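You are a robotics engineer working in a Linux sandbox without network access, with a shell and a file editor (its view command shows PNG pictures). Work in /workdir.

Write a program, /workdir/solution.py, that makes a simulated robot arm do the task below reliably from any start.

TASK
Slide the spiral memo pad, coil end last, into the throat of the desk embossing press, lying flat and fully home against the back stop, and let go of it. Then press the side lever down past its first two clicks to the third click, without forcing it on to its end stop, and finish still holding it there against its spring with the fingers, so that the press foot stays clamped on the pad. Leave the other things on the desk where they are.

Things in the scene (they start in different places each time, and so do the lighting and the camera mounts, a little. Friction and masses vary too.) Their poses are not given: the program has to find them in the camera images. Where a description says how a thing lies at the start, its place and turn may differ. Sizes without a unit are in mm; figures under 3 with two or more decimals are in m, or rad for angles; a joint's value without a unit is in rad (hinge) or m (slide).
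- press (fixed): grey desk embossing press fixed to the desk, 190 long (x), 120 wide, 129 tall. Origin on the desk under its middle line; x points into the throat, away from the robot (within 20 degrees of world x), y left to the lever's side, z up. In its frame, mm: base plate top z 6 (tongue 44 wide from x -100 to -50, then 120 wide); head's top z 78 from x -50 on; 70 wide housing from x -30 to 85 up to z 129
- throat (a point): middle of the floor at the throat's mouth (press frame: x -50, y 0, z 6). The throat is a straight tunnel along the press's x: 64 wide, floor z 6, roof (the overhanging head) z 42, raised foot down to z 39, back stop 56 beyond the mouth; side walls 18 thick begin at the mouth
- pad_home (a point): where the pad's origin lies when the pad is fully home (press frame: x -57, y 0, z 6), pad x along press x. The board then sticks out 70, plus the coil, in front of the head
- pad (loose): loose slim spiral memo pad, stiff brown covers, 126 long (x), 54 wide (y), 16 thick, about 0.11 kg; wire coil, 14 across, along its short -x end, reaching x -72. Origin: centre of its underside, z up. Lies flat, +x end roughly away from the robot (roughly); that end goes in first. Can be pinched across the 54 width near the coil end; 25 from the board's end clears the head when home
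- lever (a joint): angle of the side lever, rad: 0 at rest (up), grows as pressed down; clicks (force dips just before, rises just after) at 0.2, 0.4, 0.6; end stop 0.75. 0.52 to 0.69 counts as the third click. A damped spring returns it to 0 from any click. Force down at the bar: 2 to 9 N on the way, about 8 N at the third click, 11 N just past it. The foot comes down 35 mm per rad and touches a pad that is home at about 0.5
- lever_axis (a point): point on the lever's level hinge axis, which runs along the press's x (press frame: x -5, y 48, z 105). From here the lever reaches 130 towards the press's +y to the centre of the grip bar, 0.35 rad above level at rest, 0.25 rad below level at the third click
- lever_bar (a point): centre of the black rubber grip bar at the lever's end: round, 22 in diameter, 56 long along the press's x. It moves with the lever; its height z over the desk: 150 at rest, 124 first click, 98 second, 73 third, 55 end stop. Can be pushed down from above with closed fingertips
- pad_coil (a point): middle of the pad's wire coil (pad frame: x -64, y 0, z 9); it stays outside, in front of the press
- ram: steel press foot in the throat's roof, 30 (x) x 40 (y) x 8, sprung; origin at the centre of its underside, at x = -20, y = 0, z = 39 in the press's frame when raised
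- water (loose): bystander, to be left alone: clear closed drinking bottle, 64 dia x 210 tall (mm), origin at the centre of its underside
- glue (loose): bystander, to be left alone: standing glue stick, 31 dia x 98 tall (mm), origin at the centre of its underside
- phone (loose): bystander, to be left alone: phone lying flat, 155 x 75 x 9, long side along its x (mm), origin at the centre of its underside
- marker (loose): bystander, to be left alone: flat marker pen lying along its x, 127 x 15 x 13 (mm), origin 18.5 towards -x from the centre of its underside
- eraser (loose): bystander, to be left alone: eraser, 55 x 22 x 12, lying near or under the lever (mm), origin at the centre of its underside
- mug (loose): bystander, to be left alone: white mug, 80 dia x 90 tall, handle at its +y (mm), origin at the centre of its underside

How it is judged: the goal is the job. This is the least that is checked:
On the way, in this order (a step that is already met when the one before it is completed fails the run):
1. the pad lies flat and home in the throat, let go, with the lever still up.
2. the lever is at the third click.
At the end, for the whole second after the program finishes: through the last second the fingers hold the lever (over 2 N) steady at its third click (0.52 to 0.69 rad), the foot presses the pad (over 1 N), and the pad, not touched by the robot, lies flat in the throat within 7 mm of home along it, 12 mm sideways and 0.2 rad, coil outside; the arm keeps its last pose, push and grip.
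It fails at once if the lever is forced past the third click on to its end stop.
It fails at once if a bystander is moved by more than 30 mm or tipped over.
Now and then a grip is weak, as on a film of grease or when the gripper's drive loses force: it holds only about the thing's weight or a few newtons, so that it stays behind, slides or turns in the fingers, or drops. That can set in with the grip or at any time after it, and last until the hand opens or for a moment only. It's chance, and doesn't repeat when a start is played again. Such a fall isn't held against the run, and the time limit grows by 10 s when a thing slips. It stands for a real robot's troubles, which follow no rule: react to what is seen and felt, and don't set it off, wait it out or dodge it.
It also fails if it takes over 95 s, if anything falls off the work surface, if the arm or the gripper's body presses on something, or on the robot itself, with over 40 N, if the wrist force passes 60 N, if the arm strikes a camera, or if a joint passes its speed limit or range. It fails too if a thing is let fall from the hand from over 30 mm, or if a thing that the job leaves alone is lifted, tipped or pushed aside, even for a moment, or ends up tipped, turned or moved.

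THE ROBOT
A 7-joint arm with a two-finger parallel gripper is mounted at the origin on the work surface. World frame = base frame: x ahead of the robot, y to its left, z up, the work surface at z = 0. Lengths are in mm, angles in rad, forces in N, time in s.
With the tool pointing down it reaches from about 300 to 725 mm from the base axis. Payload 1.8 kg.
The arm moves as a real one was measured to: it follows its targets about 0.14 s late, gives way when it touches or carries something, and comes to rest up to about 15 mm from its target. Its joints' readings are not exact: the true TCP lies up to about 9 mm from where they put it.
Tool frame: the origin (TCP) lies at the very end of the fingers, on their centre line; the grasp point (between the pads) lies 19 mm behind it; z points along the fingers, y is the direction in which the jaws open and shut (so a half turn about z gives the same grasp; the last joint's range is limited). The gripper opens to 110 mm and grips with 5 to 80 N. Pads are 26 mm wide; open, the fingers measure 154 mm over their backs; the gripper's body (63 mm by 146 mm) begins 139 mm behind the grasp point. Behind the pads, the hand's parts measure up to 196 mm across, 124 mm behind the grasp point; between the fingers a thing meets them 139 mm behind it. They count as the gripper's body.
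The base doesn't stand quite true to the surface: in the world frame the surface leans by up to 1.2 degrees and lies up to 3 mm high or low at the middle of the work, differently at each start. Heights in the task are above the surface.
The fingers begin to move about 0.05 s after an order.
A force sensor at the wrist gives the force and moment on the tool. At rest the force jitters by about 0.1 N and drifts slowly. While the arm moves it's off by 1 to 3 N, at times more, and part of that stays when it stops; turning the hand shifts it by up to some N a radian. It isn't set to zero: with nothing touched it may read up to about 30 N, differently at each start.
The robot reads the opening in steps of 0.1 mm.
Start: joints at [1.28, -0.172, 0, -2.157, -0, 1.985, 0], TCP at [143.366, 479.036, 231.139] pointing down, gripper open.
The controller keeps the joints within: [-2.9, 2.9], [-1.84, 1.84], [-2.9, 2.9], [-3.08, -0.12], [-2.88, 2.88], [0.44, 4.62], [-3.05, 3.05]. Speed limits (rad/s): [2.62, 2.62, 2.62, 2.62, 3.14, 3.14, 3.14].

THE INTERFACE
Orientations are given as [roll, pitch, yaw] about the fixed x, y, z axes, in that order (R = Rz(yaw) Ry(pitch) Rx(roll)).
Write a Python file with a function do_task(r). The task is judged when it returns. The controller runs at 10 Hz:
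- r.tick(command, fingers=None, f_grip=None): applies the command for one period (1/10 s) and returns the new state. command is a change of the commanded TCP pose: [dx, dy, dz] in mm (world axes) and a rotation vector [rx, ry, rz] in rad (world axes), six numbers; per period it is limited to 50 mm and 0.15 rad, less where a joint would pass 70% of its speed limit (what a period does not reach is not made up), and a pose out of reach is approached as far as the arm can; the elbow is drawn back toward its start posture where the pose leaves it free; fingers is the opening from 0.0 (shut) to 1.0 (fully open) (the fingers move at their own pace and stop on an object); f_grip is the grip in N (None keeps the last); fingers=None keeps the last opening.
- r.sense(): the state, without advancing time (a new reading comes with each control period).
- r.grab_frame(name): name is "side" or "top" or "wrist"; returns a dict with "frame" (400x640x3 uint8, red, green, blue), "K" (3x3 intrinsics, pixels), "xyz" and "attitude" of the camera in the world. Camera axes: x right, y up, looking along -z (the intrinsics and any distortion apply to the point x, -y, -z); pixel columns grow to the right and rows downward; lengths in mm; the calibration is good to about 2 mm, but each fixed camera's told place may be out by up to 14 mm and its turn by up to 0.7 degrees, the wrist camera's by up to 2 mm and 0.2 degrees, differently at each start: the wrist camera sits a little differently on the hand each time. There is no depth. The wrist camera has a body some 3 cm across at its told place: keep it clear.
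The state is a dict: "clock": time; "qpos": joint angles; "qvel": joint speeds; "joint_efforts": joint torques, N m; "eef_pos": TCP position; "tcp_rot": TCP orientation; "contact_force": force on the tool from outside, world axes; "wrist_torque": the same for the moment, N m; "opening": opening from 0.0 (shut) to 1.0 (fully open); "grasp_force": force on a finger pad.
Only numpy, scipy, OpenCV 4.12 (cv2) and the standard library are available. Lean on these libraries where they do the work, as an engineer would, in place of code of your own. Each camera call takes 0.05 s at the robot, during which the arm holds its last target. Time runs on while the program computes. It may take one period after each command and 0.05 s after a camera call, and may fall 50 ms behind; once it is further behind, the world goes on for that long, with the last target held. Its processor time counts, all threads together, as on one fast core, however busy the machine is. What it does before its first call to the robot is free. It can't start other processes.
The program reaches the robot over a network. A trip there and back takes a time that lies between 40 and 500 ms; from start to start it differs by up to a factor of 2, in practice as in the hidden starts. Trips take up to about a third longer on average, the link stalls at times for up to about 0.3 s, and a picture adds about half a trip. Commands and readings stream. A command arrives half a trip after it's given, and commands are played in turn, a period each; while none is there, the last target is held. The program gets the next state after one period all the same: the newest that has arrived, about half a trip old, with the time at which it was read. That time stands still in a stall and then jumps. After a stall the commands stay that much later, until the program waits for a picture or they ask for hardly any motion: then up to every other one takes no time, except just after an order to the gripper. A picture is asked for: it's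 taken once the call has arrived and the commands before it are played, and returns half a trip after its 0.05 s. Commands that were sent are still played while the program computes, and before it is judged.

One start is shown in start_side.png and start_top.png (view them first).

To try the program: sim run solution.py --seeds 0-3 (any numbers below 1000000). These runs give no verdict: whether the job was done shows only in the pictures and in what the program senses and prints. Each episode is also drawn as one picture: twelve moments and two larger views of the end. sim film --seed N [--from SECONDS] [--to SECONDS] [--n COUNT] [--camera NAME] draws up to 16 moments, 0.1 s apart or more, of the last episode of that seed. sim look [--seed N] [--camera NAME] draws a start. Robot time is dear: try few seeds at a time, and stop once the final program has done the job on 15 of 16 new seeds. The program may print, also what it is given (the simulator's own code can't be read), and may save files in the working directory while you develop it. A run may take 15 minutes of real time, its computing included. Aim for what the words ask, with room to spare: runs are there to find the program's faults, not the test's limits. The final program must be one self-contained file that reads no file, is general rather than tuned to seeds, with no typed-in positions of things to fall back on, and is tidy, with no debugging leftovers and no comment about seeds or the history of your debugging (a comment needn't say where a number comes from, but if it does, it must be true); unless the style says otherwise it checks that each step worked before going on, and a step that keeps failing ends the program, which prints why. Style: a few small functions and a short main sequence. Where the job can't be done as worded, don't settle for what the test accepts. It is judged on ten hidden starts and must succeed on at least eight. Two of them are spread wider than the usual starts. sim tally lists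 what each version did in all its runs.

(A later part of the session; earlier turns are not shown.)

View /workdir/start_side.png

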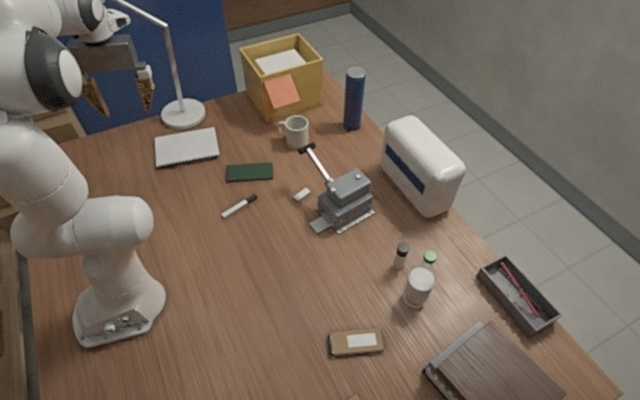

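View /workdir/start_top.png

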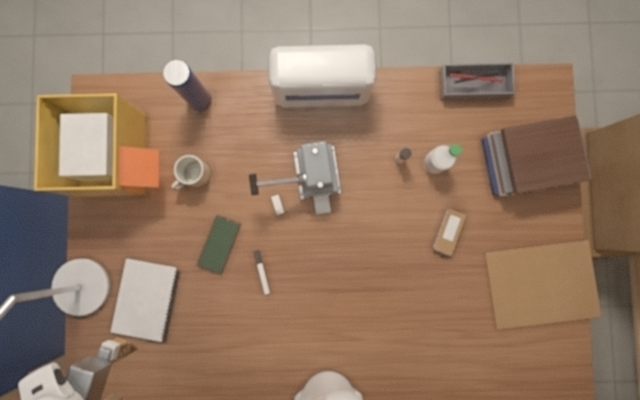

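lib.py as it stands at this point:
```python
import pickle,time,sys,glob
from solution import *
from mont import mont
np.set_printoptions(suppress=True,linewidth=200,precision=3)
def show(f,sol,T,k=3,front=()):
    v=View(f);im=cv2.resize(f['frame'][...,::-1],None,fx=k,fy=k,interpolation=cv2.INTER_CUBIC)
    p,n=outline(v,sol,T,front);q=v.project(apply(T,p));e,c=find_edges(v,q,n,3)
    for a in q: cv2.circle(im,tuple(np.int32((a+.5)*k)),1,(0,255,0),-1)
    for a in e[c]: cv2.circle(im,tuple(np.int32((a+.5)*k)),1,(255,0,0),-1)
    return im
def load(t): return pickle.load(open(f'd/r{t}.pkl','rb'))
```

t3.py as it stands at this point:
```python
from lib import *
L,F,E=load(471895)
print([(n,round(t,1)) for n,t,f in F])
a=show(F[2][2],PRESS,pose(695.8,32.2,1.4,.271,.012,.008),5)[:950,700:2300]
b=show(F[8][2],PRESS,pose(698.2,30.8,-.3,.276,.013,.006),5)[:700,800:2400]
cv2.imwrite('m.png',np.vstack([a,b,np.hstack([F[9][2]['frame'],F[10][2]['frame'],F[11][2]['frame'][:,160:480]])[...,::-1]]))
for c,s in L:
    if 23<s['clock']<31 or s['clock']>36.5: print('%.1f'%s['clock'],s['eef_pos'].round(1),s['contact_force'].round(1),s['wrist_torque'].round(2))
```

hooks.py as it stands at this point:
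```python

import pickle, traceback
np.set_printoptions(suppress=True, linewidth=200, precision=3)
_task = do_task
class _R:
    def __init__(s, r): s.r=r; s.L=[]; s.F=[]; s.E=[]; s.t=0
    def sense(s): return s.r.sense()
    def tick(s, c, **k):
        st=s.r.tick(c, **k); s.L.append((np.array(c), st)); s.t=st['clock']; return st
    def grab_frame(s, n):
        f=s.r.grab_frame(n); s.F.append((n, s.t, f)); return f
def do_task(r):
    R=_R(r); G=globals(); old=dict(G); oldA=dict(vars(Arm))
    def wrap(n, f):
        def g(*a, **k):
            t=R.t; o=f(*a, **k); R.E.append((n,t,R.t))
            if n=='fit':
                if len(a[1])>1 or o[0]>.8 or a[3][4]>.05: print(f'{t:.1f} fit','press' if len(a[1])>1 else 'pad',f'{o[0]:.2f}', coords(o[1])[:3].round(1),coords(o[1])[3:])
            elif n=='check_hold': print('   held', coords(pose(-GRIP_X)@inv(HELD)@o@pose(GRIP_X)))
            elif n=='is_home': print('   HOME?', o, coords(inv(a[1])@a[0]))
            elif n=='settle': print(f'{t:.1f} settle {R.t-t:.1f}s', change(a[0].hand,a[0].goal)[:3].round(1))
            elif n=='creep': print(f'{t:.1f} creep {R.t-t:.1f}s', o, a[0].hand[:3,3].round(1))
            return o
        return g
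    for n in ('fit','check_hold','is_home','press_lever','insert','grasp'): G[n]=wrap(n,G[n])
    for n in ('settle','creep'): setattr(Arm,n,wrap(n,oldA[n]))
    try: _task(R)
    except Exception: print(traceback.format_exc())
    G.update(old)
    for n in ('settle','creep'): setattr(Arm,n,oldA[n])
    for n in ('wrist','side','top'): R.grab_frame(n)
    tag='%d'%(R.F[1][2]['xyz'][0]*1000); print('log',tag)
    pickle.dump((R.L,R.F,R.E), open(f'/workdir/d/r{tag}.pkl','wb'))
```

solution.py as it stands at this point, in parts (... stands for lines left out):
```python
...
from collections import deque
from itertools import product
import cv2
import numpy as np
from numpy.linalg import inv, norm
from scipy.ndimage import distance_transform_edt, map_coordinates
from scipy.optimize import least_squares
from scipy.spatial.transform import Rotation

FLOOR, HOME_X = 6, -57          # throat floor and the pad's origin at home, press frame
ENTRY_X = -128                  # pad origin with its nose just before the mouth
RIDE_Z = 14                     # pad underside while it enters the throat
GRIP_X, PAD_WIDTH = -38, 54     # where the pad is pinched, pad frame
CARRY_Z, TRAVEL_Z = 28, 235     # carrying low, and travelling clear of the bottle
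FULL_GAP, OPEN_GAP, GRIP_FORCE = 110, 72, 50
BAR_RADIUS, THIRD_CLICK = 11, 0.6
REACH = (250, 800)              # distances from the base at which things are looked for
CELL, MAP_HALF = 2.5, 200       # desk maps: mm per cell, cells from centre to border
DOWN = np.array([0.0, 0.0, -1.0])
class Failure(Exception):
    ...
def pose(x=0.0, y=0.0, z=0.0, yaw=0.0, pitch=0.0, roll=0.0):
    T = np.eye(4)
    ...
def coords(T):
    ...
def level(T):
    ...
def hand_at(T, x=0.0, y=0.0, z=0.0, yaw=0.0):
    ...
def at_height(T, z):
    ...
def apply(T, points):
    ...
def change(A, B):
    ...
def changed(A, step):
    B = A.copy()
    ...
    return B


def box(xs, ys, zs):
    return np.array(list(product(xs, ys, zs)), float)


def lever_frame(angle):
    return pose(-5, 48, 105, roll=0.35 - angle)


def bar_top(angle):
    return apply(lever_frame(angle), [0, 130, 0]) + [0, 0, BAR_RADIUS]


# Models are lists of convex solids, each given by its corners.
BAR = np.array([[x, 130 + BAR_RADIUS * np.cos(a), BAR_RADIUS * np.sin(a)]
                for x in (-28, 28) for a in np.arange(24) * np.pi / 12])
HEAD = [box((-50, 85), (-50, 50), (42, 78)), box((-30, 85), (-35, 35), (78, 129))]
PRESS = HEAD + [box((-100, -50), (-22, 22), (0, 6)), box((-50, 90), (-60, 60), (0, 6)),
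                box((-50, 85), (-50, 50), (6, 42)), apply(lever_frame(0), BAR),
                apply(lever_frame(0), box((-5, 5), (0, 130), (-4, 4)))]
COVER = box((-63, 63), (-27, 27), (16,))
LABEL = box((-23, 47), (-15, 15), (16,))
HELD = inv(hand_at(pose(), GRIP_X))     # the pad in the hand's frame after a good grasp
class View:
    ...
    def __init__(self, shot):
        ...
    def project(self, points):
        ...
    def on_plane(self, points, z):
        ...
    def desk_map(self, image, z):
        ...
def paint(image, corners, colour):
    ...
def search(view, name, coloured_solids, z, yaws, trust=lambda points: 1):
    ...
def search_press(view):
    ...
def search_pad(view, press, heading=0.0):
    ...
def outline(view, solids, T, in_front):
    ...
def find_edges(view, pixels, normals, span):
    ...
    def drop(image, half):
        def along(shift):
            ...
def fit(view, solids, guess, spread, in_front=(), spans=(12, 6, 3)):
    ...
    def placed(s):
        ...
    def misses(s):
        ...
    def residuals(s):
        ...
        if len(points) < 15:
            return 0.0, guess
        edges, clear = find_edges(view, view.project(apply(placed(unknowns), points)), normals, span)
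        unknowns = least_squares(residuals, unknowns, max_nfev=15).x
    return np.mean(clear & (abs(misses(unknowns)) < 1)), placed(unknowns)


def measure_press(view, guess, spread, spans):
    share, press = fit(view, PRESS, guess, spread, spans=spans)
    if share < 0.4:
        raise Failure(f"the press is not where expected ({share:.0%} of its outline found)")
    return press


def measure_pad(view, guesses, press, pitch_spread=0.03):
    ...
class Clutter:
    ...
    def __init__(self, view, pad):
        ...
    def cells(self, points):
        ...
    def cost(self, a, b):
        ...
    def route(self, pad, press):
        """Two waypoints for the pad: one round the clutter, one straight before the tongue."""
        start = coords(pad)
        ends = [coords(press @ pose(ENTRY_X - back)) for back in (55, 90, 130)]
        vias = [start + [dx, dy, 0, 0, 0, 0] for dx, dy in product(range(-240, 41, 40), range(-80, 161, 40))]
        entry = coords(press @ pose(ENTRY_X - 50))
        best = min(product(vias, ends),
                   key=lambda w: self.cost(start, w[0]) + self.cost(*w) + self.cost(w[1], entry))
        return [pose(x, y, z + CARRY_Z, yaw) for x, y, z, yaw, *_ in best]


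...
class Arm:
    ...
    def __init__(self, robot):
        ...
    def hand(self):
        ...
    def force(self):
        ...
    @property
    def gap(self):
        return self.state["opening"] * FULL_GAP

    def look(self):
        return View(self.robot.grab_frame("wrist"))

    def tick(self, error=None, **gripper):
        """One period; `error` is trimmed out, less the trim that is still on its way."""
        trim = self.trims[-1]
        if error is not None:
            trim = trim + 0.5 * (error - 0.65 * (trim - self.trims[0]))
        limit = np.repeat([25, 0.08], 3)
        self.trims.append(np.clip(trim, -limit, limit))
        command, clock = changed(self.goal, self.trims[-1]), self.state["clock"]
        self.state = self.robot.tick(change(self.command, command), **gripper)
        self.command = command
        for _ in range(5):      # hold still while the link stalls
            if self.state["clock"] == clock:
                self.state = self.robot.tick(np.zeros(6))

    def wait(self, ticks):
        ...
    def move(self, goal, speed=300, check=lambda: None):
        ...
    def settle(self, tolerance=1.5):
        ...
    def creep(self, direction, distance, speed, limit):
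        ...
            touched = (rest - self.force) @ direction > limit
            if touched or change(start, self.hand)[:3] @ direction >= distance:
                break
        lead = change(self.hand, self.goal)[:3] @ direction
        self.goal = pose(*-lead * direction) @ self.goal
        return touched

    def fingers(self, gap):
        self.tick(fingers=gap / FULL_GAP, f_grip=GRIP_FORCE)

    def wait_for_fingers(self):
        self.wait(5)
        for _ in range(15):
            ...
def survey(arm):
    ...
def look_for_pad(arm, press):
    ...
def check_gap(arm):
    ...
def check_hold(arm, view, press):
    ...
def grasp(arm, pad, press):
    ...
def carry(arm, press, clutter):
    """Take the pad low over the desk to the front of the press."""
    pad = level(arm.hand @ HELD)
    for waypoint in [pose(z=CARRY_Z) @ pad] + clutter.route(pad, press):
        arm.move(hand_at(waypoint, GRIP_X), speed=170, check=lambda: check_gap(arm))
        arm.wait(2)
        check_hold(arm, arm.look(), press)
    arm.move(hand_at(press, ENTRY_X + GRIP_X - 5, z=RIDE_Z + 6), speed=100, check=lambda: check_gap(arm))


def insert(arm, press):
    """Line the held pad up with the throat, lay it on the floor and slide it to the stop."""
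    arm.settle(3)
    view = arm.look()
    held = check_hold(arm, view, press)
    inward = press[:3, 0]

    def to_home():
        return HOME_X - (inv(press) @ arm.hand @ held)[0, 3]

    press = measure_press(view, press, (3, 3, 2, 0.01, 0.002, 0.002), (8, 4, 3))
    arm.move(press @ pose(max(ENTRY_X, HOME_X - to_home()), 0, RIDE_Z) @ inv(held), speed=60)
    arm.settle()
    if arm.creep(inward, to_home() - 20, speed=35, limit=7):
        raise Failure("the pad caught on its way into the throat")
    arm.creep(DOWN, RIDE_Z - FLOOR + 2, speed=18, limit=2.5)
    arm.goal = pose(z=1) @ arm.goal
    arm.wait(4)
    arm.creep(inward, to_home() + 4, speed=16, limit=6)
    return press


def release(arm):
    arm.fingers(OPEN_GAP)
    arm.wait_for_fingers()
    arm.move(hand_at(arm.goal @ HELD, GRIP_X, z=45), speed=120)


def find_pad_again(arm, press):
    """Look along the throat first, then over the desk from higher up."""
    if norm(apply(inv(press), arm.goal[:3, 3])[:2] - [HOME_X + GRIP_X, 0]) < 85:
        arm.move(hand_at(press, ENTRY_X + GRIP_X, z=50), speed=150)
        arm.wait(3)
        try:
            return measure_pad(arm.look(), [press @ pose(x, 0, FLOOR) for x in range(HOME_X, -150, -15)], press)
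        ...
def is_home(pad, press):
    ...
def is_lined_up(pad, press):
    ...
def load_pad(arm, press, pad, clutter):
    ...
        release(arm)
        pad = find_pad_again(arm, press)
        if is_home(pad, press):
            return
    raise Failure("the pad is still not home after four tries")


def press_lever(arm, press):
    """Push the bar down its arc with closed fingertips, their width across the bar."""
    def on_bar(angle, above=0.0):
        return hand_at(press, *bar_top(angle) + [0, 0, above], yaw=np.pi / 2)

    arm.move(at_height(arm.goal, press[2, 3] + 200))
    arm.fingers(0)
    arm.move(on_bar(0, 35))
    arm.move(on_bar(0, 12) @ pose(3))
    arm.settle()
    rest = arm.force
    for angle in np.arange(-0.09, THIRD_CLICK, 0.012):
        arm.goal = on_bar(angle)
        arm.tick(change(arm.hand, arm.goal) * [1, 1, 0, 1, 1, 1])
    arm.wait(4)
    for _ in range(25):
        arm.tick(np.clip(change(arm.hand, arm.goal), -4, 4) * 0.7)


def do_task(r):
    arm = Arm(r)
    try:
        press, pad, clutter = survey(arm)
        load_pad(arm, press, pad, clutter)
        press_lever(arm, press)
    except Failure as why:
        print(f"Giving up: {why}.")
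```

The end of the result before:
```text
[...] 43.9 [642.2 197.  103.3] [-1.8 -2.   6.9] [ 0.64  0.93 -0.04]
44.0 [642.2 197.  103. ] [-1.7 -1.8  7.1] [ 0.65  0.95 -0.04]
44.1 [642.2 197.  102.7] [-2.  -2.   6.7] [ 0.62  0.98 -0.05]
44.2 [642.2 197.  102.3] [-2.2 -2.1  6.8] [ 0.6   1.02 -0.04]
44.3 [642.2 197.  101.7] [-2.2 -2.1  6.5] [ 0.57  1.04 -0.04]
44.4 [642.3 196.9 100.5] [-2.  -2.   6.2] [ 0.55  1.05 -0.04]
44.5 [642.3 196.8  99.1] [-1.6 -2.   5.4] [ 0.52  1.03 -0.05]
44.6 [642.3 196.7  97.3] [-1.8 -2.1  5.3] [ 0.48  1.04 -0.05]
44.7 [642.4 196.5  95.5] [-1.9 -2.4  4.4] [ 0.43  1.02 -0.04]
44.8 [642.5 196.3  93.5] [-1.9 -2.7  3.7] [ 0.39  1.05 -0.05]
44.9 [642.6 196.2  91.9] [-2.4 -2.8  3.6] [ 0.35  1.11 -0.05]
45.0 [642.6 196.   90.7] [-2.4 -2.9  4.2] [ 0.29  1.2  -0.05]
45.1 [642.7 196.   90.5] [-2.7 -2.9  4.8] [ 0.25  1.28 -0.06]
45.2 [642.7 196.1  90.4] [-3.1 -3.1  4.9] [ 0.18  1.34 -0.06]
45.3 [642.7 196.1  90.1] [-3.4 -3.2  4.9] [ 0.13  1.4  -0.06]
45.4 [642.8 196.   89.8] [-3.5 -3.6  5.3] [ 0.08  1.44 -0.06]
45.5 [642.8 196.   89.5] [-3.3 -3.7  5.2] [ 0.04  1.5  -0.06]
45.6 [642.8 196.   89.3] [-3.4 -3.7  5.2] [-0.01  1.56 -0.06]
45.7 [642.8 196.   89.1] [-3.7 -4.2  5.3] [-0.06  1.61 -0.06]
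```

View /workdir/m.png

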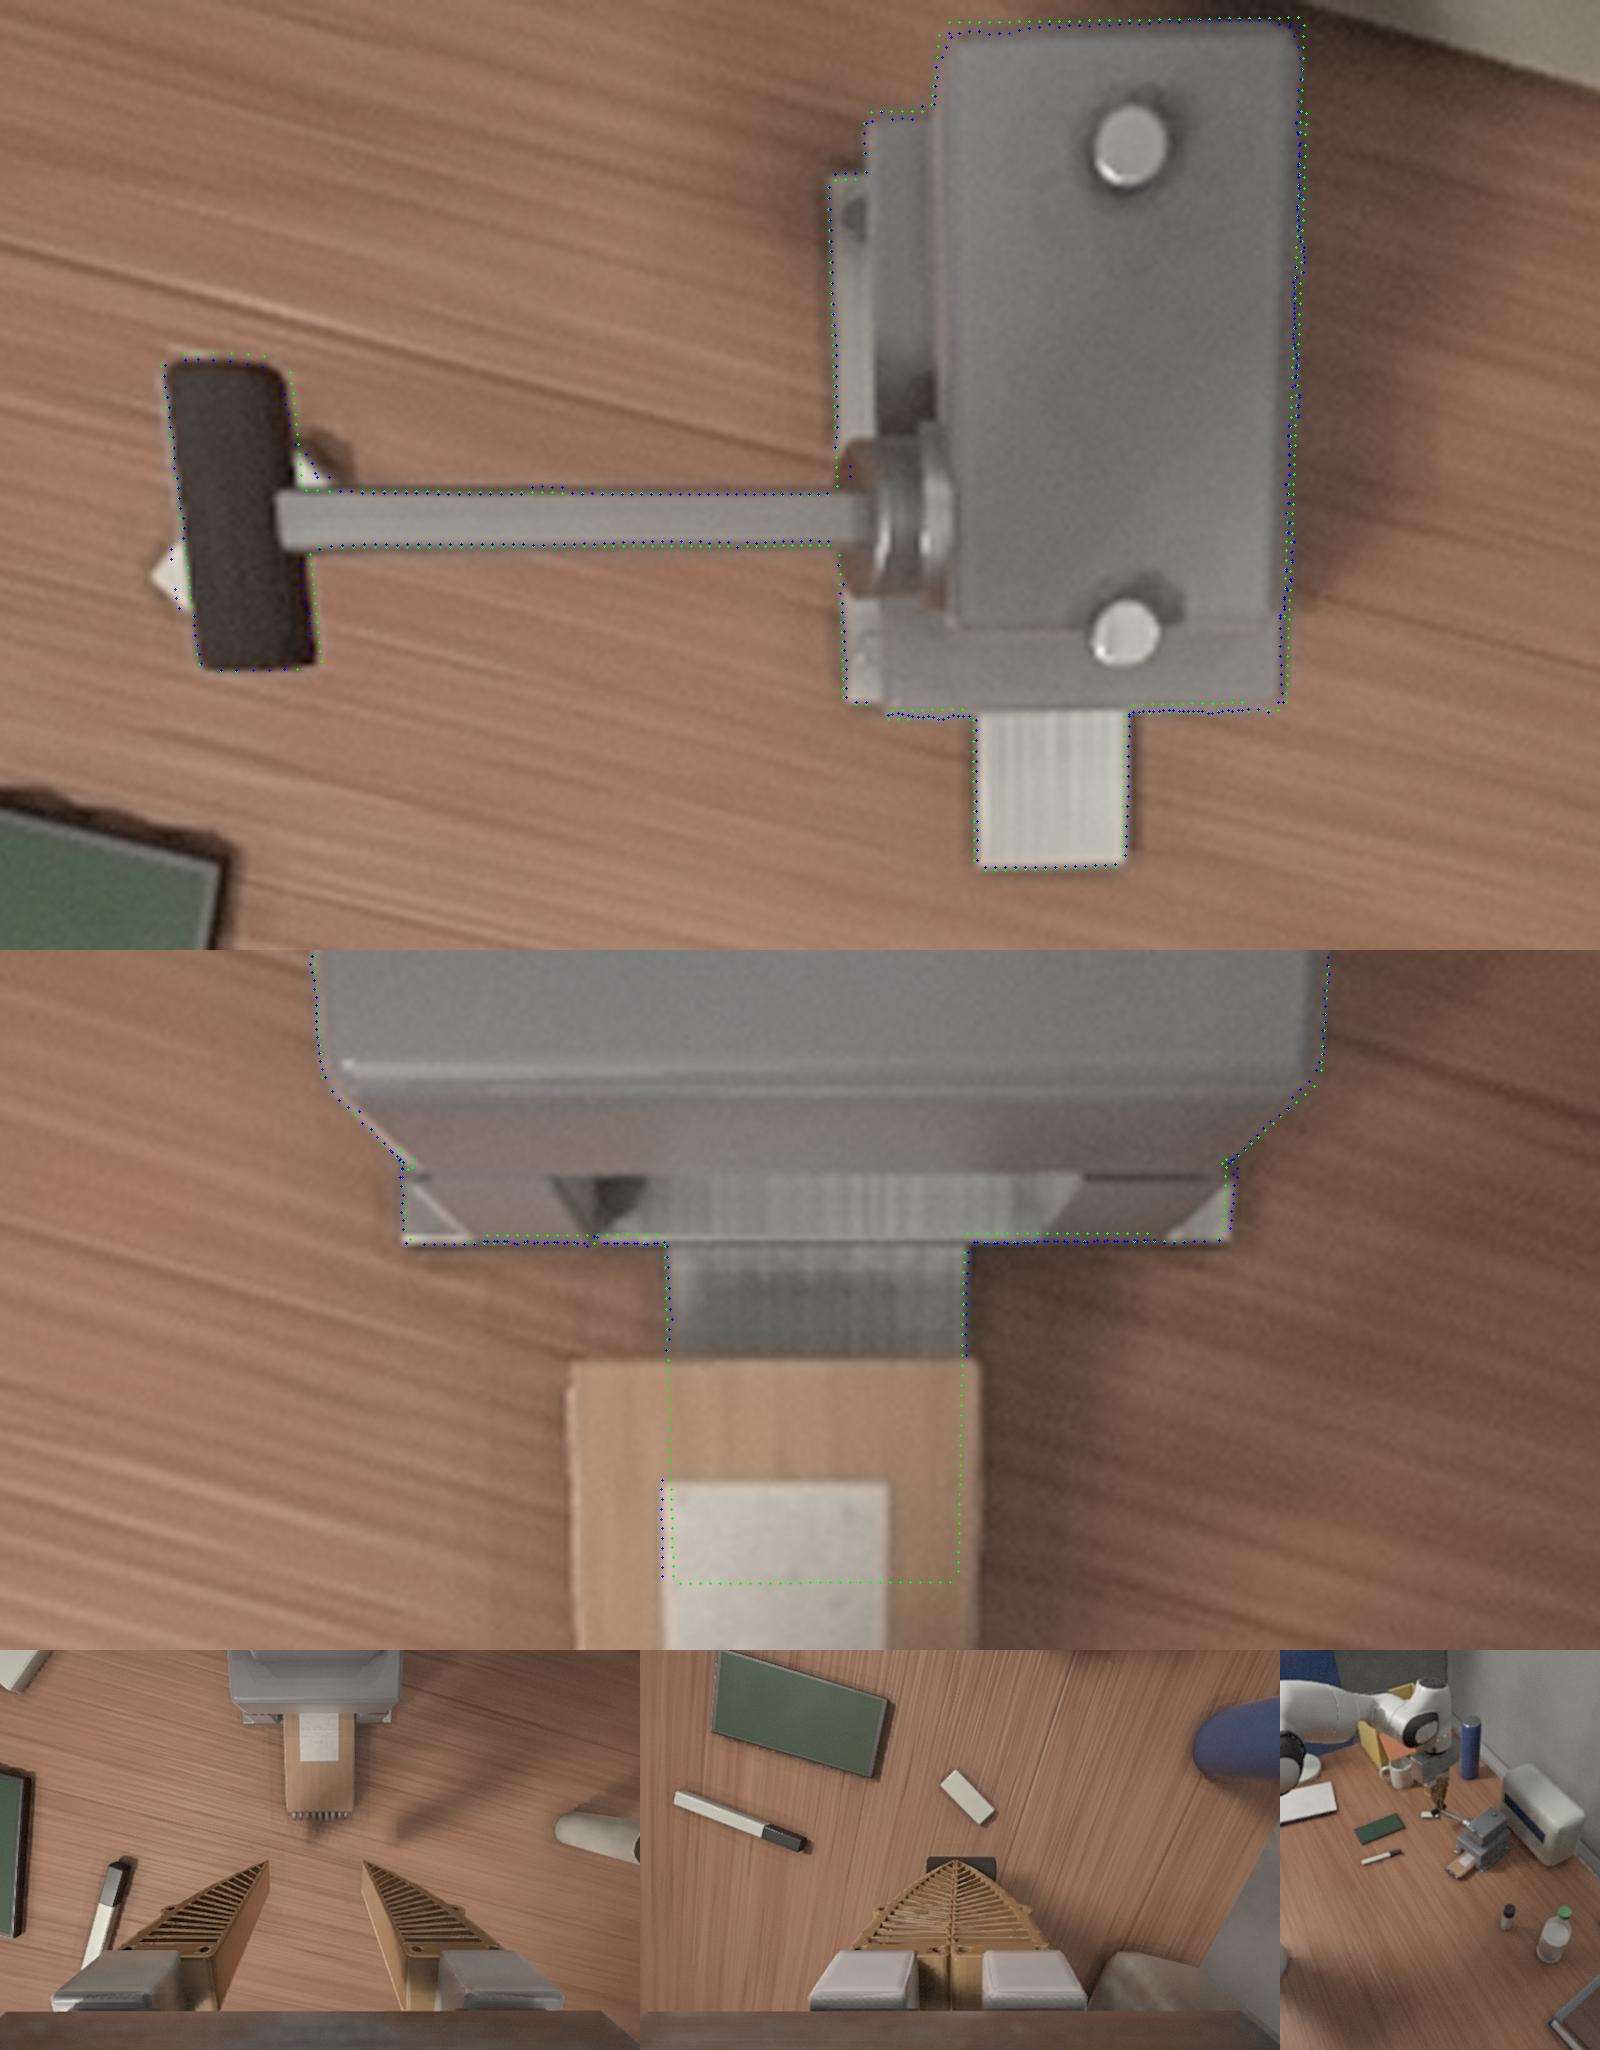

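```bash
cd /workdir; cat > t3.py <<'E'
from lib import *
L,F,E=load(471895)
L1,F1=pickle.load(open('d/p1.pkl','rb'));F1={n:f for n,s,f in F1}
def rounded(c,r):
    out=np.sign(c-c.mean(0)); d=box((0,1),(0,1),(0,1))[1:]; d/=norm(d,axis=1,keepdims=True)
    return (c[:,None]+r*out[:,None]*(d-1)).reshape(-1,3)
pad=apply(pose(568.4,.1,22.9,.27),COVER);pad2=apply(pose(641.9,13.3,10,.277),COVER)
for r1,r2,r3 in [(0.01,0.01,.01),(3,4,.01),(3,6,1),(4,6,1),(4,8,1),(5,8,1),(6,10,1)]:
    M=[rounded(box((-50,85),(-50,50),(42,78)),r1),rounded(box((-30,85),(-35,35),(70,129)),r2),rounded(PRESS[2],r3),rounded(PRESS[3],r3)]+PRESS[4:]
    print(r1,r2,r3)
    s,P=fit(View(F1['d']),M,pose(690,40,0,.25),(20,20,6,.1,.01,.01),spans=(36,24,12,6,3));print('  %.2f'%s,coords(P))
    s,P=fit(View(F[2][2]),M,pose(690,40,0,.25),(20,20,6,.1,.01,.01),spans=(36,24,12,6,3));print('  %.2f'%s,coords(P),apply(P,bar_top(0)))
    for i,p in((8,pad),(9,pad2)):
        s,T=fit(View(F[i][2]),M,P,(3,3,3,.01,.002,.002),[p],spans=(8,4,3));print('  %.2f'%s,coords(T),apply(T,[-57,0,6]))
E
python3 t3.py
```

```text
0.01 0.01 0.01
  0.66 [696.644  30.875   2.418   0.273   0.015   0.001]
  0.73 [695.777  32.184   1.388   0.27    0.012   0.008] [647.748 194.089 163.344]
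  0.69 [698.191  30.871  -0.25    0.276   0.013   0.006] [643.441  15.324   6.515]
  0.78 [697.907  31.001   0.103   0.273   0.013   0.008] [643.109  15.606   6.832]
3 4 0.01
  0.65 [696.743  30.833   2.844   0.272   0.013   0.005]
  0.76 [696.254  31.994   3.003   0.275   0.012   0.012] [647.737 193.134 165.577]
  0.73 [696.935  30.86    3.23    0.284   0.011   0.009] [642.299  14.873   9.881]
  0.82 [697.16   30.962   3.41    0.275   0.012   0.01 ] [642.392  15.434  10.069]
3 6 1
  0.66 [696.493  30.856   2.808   0.273   0.016   0.007]
  0.70 [696.37   31.985   3.886   0.276   0.013   0.015] [647.83  192.541 167.03 ]
  0.76 [696.868  30.967   3.183   0.281   0.012   0.012] [642.192  15.12    9.848]
  0.82 [696.912  31.192   3.432   0.276   0.012   0.014] [642.173  15.573  10.118]
4 6 1
  0.65 [696.509  30.818   3.125   0.273   0.014   0.01 ]
  0.73 [696.386  32.007   3.899   0.276   0.013   0.015] [647.819 192.527 167.07 ]
  0.71 [696.5    30.98    4.394   0.283   0.011   0.013] [641.862  14.99   11.033]
  0.77 [696.718  31.08    4.495   0.275   0.012   0.014] [641.956  15.534  11.162]
4 8 1
  0.65 [696.509  30.818   3.125   0.273   0.014   0.01 ]
  0.68 [696.578  32.037   4.67    0.276   0.01    0.019] [647.903 191.902 168.451]
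  0.70 [696.512  31.256   4.387   0.282   0.009   0.017] [641.849  15.306  10.914]
  0.79 [696.693  31.337   4.552   0.276   0.01    0.018] [641.931  15.743  11.105]
5 8 1
  0.65 [696.497  30.793   3.326   0.273   0.014   0.012]
  0.71 [696.612  32.04    4.766   0.276   0.011   0.019] [647.882 191.9   168.536]
  0.62 [696.228  30.894   6.569   0.284   0.01    0.017] [641.591  14.864  13.112]
  0.78 [696.503  31.248   5.598   0.275   0.01    0.018] [641.736  15.67   12.149]
6 10 1
  0.64 [696.579  30.763   3.334   0.272   0.013   0.011]
  0.66 [696.413  32.028   4.922   0.274   0.009   0.023] [648.061 191.349 169.328]
  0.57 [696.38   30.787   7.731   0.278   0.008   0.021] [641.645  15.062  14.196]
  0.71 [696.345  31.454   6.521   0.276   0.008   0.022] [641.581  15.831  12.986]
```

```bash
cd /workdir; python3 - <<'E'
s=open('solution.py').read()
def sub(a,b):
    global s
    assert a in s,a
    s=s.replace(a,b)
def span(a,b,t):
    global s
    s=s[:s.index(a)]+t+s[s.index(b):]
sub('''def lever_frame''','''def rounded(corners, radius):
    """A box with its edges rounded off."""
    rays = box((0, 1), (0, 1), (0, 1))[1:]
    insets = radius * (1 - rays / norm(rays, axis=1, keepdims=True))
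    return (corners[:, None] - np.sign(corners - corners.mean(0))[:, None] * insets).reshape(-1, 3)


def lever_frame''')
sub("HEAD = [box((-50, 85), (-50, 50), (42, 78)), box((-30, 85), (-35, 35), (78, 129))]","HEAD = [rounded(box((-50, 85), (-50, 50), (42, 78)), 3.5), rounded(box((-30, 85), (-35, 35), (70, 129)), 4)]")
sub('''def measure_press(view, guess, spread, spans):
    share, press = fit(view, PRESS, guess, spread, spans=spans)''','''def measure_press(view, guess, spread, spans, in_front=()):
    share, press = fit(view, PRESS, guess, spread, in_front, spans)''')
span("    def tick(self","    def fingers",'''    def tick(self, trim=0.0, **gripper):
        """One period towards the goal, with `trim` added to the command's offset from it."""
        limit = np.repeat([25, 0.08], 3)
        self.trims.append(np.clip(self.trims[-1] + trim, -limit, limit))
        command, clock = changed(self.goal, self.trims[-1]), self.state["clock"]
        self.state = self.robot.tick(change(self.command, command), **gripper)
        self.command = command
        for _ in range(5):      # hold still while the link stalls
            if self.state["clock"] == clock:
                self.state = self.robot.tick(np.zeros(6))

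    def wait(self, ticks):
        for _ in range(ticks):
            self.tick()

    def move(self, goal, speed=300, check=lambda: None):
        start, step = self.goal, change(self.goal, goal)
        ticks = 3 + int(10 * max(norm(step[:3]) / speed, norm(step[3:]) / 0.85))
        for phase in np.linspace(0, np.pi, ticks + 1)[1:]:
            self.goal = changed(start, step * (1 - np.cos(phase)) / 2)
            self.tick()
            check()

    def settle(self, tolerance):
        """Trim until the hand is at its goal, allowing for the trim that is still on its way."""
        self.wait(4)
        for _ in range(30):
            error = change(self.hand, self.goal)
            if norm(error[:3]) < tolerance and norm(error[3:]) < tolerance / 150:
                return
            self.tick(0.45 * error - 0.33 * (self.trims[-1] - self.trims[0]))
        if norm(error[:3]) > 3 * tolerance:
            raise Failure(f"the hand stays {norm(error[:3]):.0f} mm from its goal")

    def advance(self, direction, distance):
        """One period along a line, trimming out the drift across it."""
        self.goal = pose(*direction * distance) @ self.goal
        error = change(self.hand, self.goal)
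        error[:3] -= direction * (error[:3] @ direction)
        self.tick(0.1 * error)

    def creep(self, direction, distance, speed, limit):
        """Go along a line until the force against the hand passes `limit`; True if it did."""
        start, rest = self.hand, self.force
        for _ in range(int((distance + 35) / speed * 10)):
            self.advance(direction, speed / 10)
            touched = (rest - self.force) @ direction > limit
            if touched or change(start, self.hand)[:3] @ direction >= distance:
                break
        lead = change(self.hand, self.goal)[:3] @ direction
        self.goal = pose(*-lead * direction) @ self.goal
        return touched

''')
span("def insert(","def release",'''def insert(arm, press):
    """Line the held pad up with the throat, lay it on the floor and slide it to the stop.

    Returns the press's pose as measured from close by.
    """
    def to_home():
        return HOME_X - (inv(press) @ arm.hand @ held)[0, 3]

    arm.wait(4)
    view = arm.look()
    held = check_hold(arm, view, press)
    press = measure_press(view, press, (3, 3, 2, 0.003, 0.002, 0.002), (10, 5, 3), [apply(arm.hand @ held, COVER)])
    arm.move(press @ pose(HOME_X - to_home(), 0, RIDE_Z) @ inv(held), speed=60)
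    arm.settle(1.8)
    inward, rest = press[:3, 0], arm.force
    for _ in range(int((to_home() - 10) / 3.5)):
        arm.advance(inward, 3.5)
        check_gap(arm)
        if (rest - arm.force) @ inward > 7:
            arm.move(pose(*-10 * inward) @ arm.hand)
            raise Failure("the pad caught on its way into the throat")
    arm.wait(3)
    arm.creep(DOWN, RIDE_Z - FLOOR + 3, speed=18, limit=2.5)
    arm.goal = pose(z=1) @ arm.goal
    arm.wait(4)
    arm.creep(inward, to_home() + 4, speed=20, limit=6)
    return press


''')
sub("arm.move(hand_at(press, ENTRY_X + GRIP_X - 5, z=RIDE_Z + 6)","arm.move(hand_at(press, ENTRY_X + GRIP_X, z=RIDE_Z + 6)")
sub("ENTRY_X = -128 ","ENTRY_X = -136 ")
sub("for back in (55, 90, 130)","for back in (45, 80, 120)");sub("pose(ENTRY_X - 50)","pose(ENTRY_X - 40)")
span("def press_lever","def do_task",'''def touch_bar(arm, above_bar, bar_z):
    """Lower the closed fingertips on to the bar; the height at which they meet it."""
    arm.move(at_height(arm.goal, bar_z + 40))
    arm.fingers(0)
    arm.move(at_height(above_bar, bar_z + 35))
    arm.move(at_height(above_bar, bar_z + 14))
    arm.settle(1.8)
    arm.wait(2)
    rest = arm.force
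    for _ in range(40):
        arm.advance(DOWN, 1.3)
        if arm.force[2] - rest[2] > 1.8 and arm.hand[2, 3] < bar_z + 6:
            return max(arm.hand[2, 3] + 1, bar_z - 6), rest
        if arm.hand[2, 3] < bar_z - 15:
            break
    raise Failure("the fingers did not meet the lever")


def push_bar(arm, final_z, rest):
    """Push down to a height, slowing as it comes near, and check that the lever pushes back."""
    for _ in range(120):
        to_go = arm.hand[2, 3] - final_z
        if to_go < 1.5 or arm.force[2] - rest[2] > 20:
            break
        arm.goal = pose(z=-np.clip(0.12 * to_go, 0.8, 2.5)) @ arm.goal
        drift = change(arm.hand, arm.goal) * [1, 1, 0, 0, 0, 0]
        arm.tick(0.06 * (drift - np.clip(drift, -4, 4)))
    arm.wait(10)
    error, force = arm.hand[2, 3] - final_z, arm.force[2] - rest[2]
    if abs(error) > 6 or force < 3:
        raise Failure(f"the lever is not held at its third click ({error:+.0f} mm, {force:.1f} N)")


def press_lever(arm, press):
    """Hold the lever at its third click, with the fingertips' width lying across the bar."""
    start, end = apply(press, [bar_top(0), bar_top(THIRD_CLICK)])
    above_bar = hand_at(press, *(bar_top(0) + bar_top(THIRD_CLICK)) / 2, yaw=np.pi / 2)
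    for _ in range(2):
        try:
            touch_z, rest = touch_bar(arm, above_bar, start[2])
            return push_bar(arm, touch_z + end[2] - start[2], rest)
        except Failure as why:
            print(f"Pressing failed: {why}.")
    raise Failure("the lever is still not held after two tries")


''')
open('solution.py','w').write(s)
h=open('hooks.py').read()
h=h.replace("            return o\n","""            elif n=='touch_bar': print(f'{R.t:.1f} bar vision {a[2]:.1f} touch {o[0]:.1f}')
            elif n=='push_bar': print(f'{R.t:.1f} LEVER err {a[0].hand[2,3]-a[1]:.1f} F',(a[0].force-a[2]).round(1),'drift',change(a[0].hand,a[0].goal)[:2].round(1))
            return o
""").replace("'insert','grasp'","'insert','grasp','touch_bar','push_bar'")
h=h.replace("if len(a[1])>1 or o[0]>.8 or a[3][4]>.05","if len(a[1])>1 or (o[0]>.8 and a[3][4]<.05) or (a[3][4]>.05 and o[0]<.97)")
open('hooks.py','w').write(h)
E
cat solution.py hooks.py > dev.py; sim run dev.py --seeds 2,6,7,9
```

```text
seed 2: ran (51.48 s, 0.84 s of it while the program computed)
  peaks (forces smoothed over 0.04 s; joint_speed as a share of its limit): {'wrist_N': 10.99, 'joint_speed': 0.31}
  printed:
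    3.8 fit press 0.70 [624.5  90.5   4.7] [ 0.074 -0.018  0.003]
    6.2 fit pad 1.00 [ 571.8 -256.     1.1] [ 0.282 -0.002 -0.   ]
    7.4 settle 0.9s [ 2.1 -0.7  3.2]
    9.2 settle 2.9s [ 2.6 -1.2  0.3]
    12.1 fit pad 1.00 [ 571.  -255.5    0.7] [ 0.279 -0.009  0.   ]
    12.9 settle 1.3s [ 1.  -0.5 -1. ]
    14.2 creep 1.4s True [ 534.  -266.2   -0.1]
       held [ 0.034 -0.785 -0.956  0.004 -0.025  0.001]
       held [ 0.103 -0.779 -1.12   0.003 -0.029  0.001]
       held [ 0.033 -0.79  -0.785  0.002 -0.025  0.001]
       held [ 0.028 -0.788 -0.747  0.002 -0.025  0.001]
    23.4 fit press 0.71 [624.7  88.9   6.6] [ 0.074 -0.019  0.006]
    24.3 settle 1.8s [0.3 0.7 1.3]
    28.5 creep 1.0s True [516.3  83.   10.9]
    29.9 creep 2.0s True [529.2  82.4  12.3]
    34.4 fit pad 1.00 [567.   84.   12.5] [ 0.072 -0.017  0.006]
       HOME? True [-57.73   -0.595   7.007  -0.002   0.002   0.   ]
    38.4 settle 3.4s [-1.7  2.1 -1.4]
    43.6 bar vision 165.8 touch 169.3
    48.5 LEVER err -2.2 F [-0.9  2.8  8.3] drift [ 3.7 -6.4]
    log 464871
seed 6: ran (50.78 s, 0.88 s of it while the program computed)
  peaks (forces smoothed over 0.04 s; joint_speed as a share of its limit): {'wrist_N': 9.94, 'joint_speed': 0.29}
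  printed:
    4.3 fit press 0.79 [ 709.2 -132.1    5.6] [-0.039  0.011  0.005]
    6.1 fit pad 1.00 [ 619.3 -285.1    3.9] [-0.302 -0.002  0.   ]
    7.4 settle 1.0s [-0.3 -2.1  1.7]
    9.3 settle 1.6s [-2.  -1.9 -1. ]
    10.9 fit pad 1.00 [ 618.7 -285.2    8.2] [-0.303 -0.002  0.   ]
    11.7 settle 2.4s [ 1.7 -0.9 -0.3]
    14.1 creep 1.9s True [ 582.  -273.9    6. ]
       held [-0.364 -1.109  1.755  0.012  0.01   0.   ]
       held [-0.293 -1.058  1.62   0.012  0.004  0.   ]
       held [-0.269 -1.103  1.775  0.012  0.007  0.   ]
       held [-0.323 -1.092  1.906  0.012  0.011  0.   ]
    24.1 fit press 0.75 [ 709.9 -133.8    7.1] [-0.04   0.01   0.004]
    25.0 settle 1.6s [ 1.  -0.2  1.4]
    28.9 creep 0.9s True [ 604.9 -128.8   12.6]
    30.2 creep 1.8s True [ 614.6 -128.6   13.7]
    34.4 fit pad 1.00 [ 651.9 -131.5   14.6] [-0.038  0.011  0.004]
       HOME? True [-58.133   0.083   6.954   0.002   0.001   0.   ]
    38.2 settle 2.6s [-1.1 -0.4 -0.8]
    42.9 bar vision 167.0 touch 167.3
    47.9 LEVER err -2.8 F [-2.   3.9  8.7] drift [ 4.  -7.2]
    log 506692
seed 7: ran (72.23 s, 1.9 s of it while the program computed)
  peaks (forces smoothed over 0.04 s; joint_speed as a share of its limit): {'wrist_N': 9.8, 'joint_speed': 0.34}
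  printed:
    3.4 fit press 0.73 [624.1 108.    8.7] [-0.124 -0.012  0.015]
    6.1 fit pad 1.00 [ 372.1 -283.1    0.9] [ 0.436 -0.001 -0.   ]
    7.3 settle 0.9s [ 3.5 -1.2  0.6]
    9.1 settle 1.6s [-2.3  1.8 -0.6]
    10.7 fit pad 1.00 [ 372.1 -282.6   -0.2] [ 0.439 -0.01  -0.   ]
    11.3 settle 2.8s [-0.1 -0.6  1.7]
    14.1 creep 1.7s True [ 337.5 -299.2   -2.2]
    17.1 fit pad 0.00 [ 379.7 -289.7   16.3] [ 0.438 -0.001  0.001]
    Setting down to try again: the pad is not where expected.
    18.1 creep 1.2s False [ 338.9 -300.3    6.5]
    22.5 fit pad 1.00 [ 372.1 -284.9    1.3] [ 0.466 -0.002 -0.   ]
       HOME? False [-201.406 -421.14     1.194    0.59     0.016   -0.005]
    23.8 settle 1.0s [2.2 2.2 0.3]
    25.7 settle 1.6s [-1.5 -0.5 -0.4]
    27.3 fit pad 1.00 [ 372.8 -283.1    0.6] [ 0.465 -0.012  0.   ]
    27.9 settle 2.4s [ 0.5 -0.6  0.4]
    30.3 creep 1.5s True [ 339.2 -300.9   -2.3]
    33.1 fit pad 0.00 [ 380.2 -290.5   15. ] [ 0.465  0.001 -0.002]
    Setting down to try again: the pad is not where expected.
    33.9 creep 1.1s False [ 340.  -302.3    8. ]
    38.2 fit pad 1.00 [ 372.4 -285.4    1. ] [ 0.493 -0.001 -0.   ]
       HOME? False [-201.064 -421.611    0.993    0.617    0.017   -0.005]
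    39.4 settle 1.0s [1.4 2.1 0.7]
    41.3 settle 1.5s [-2.8  0.6 -0.6]
    42.8 fit pad 1.00 [ 372.8 -283.8   -0.4] [ 0.492 -0.017  0.   ]
    43.7 settle 2.2s [ 1.  -1.3  0.9]
    45.9 creep 1.5s True [ 339.5 -302.5   -2.5]
    48.7 fit pad 0.00 [ 380.2 -291.3   15.1] [ 0.495  0.    -0.001]
    Setting down to try again: the pad is not where expected.
    49.5 creep 1.1s False [ 340.6 -303.8    8. ]
    53.8 fit pad 1.00 [ 372.8 -285.8    1.3] [ 0.52  -0.002 -0.   ]
       HOME? False [-200.6   -421.956    1.199    0.644    0.016   -0.004]
    55.0 settle 1.0s [1.7 2.  0.7]
    56.9 settle 1.5s [-2.8  0.5 -0.7]
    58.4 fit pad 1.00 [ 373.1 -284.2   -0.4] [ 0.523 -0.012 -0.   ]
    59.0 settle 2.2s [ 0.8 -0.8  0.6]
    61.2 creep 1.5s True [ 340.5 -303.8   -2.5]
    64.0 fit pad 0.00 [ 380.7 -291.7   15. ] [ 0.523  0.001 -0.002]
    Setting down to try again: the pad is not where expected.
    64.8 creep 1.1s False [ 341.4 -305.3    8. ]
    69.1 fit pad 1.00 [ 373.  -286.3    1. ] [ 0.552 -0.001  0.   ]
       HOME? False [-200.318 -422.477    0.989    0.676    0.018   -0.004]
    Giving up: the pad is still not home after four tries.
    log 433988
seed 9: ran (58.19 s, 1.23 s of it while the program computed)
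  peaks (forces smoothed over 0.04 s; joint_speed as a share of its limit): {'wrist_N': 9.72, 'joint_speed': 0.41}
  printed:
    3.3 fit press 0.57 [537.3  71.2   2.9] [ 0.176  0.002 -0.004]
    5.4 fit pad 1.00 [ 469.9 -191.     3.2] [ 0.675 -0.001 -0.   ]
    6.5 settle 0.9s [ 3.2 -0.2  0.9]
    8.3 settle 1.6s [-1.4 -0.4 -0.2]
    9.9 fit pad 1.00 [ 468.6 -191.1    6.6] [ 0.673 -0.004 -0.   ]
    10.6 settle 1.7s [-0.1 -1.5 -0.8]
    12.3 creep 1.7s True [ 436.4 -214.     6.1]
    Setting down to try again: the pad has slipped in the fingers.
    19.1 fit pad 1.00 [ 470.9 -192.5    3.2] [ 0.686 -0.01  -0.   ]
       HOME? False [-111.677 -247.899   -0.876    0.51    -0.014    0.002]
    20.4 settle 1.0s [ 2.1  2.1 -0.9]
    22.2 settle 1.5s [-2.1 -0.3 -0.5]
    23.8 fit pad 1.00 [ 469.5 -191.8    6.9] [ 0.679 -0.005 -0.   ]
    24.4 settle 0.4s [ 1.1 -1.1 -0.1]
    24.8 creep 1.8s True [ 436.3 -213.     5.7]
       held [ 0.913 -1.361  0.078 -0.009  0.003 -0.001]
       held [ 0.814 -1.364  0.306 -0.01   0.01  -0.001]
       held [ 0.446 -1.299  1.471 -0.011  0.037  0.   ]
       held [ 0.362 -1.276  1.835 -0.012  0.044  0.   ]
    33.0 fit press 0.71 [537.7  69.7   4.7] [ 0.177  0.002 -0.005]
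    33.8 settle 1.5s [ 1.1  0.7 -1.2]
    37.7 creep 0.7s True [427.9  52.5  10.1]
    38.8 creep 1.6s True [442.7  54.7  10.4]
    42.8 fit pad 1.00 [480.6  59.9  11.6] [ 0.179  0.002 -0.005]
       HOME? True [-57.903   0.418   6.739   0.002   0.      0.   ]
    46.4 settle 2.4s [-1.   1.3  0.1]
    51.2 bar vision 162.8 touch 163.4
    55.8 LEVER err -1.1 F [-3.   2.5  8. ] drift [ 4.2 -6.3]
    log 487640
seed 2 drawn, picture: /workdir/pics/film_7_2.png
seed 6 drawn, picture: /workdir/pics/film_7_6.png
seed 7 drawn, picture: /workdir/pics/film_7_7.png
seed 9 drawn, picture: /workdir/pics/film_7_9.png
4 run
```

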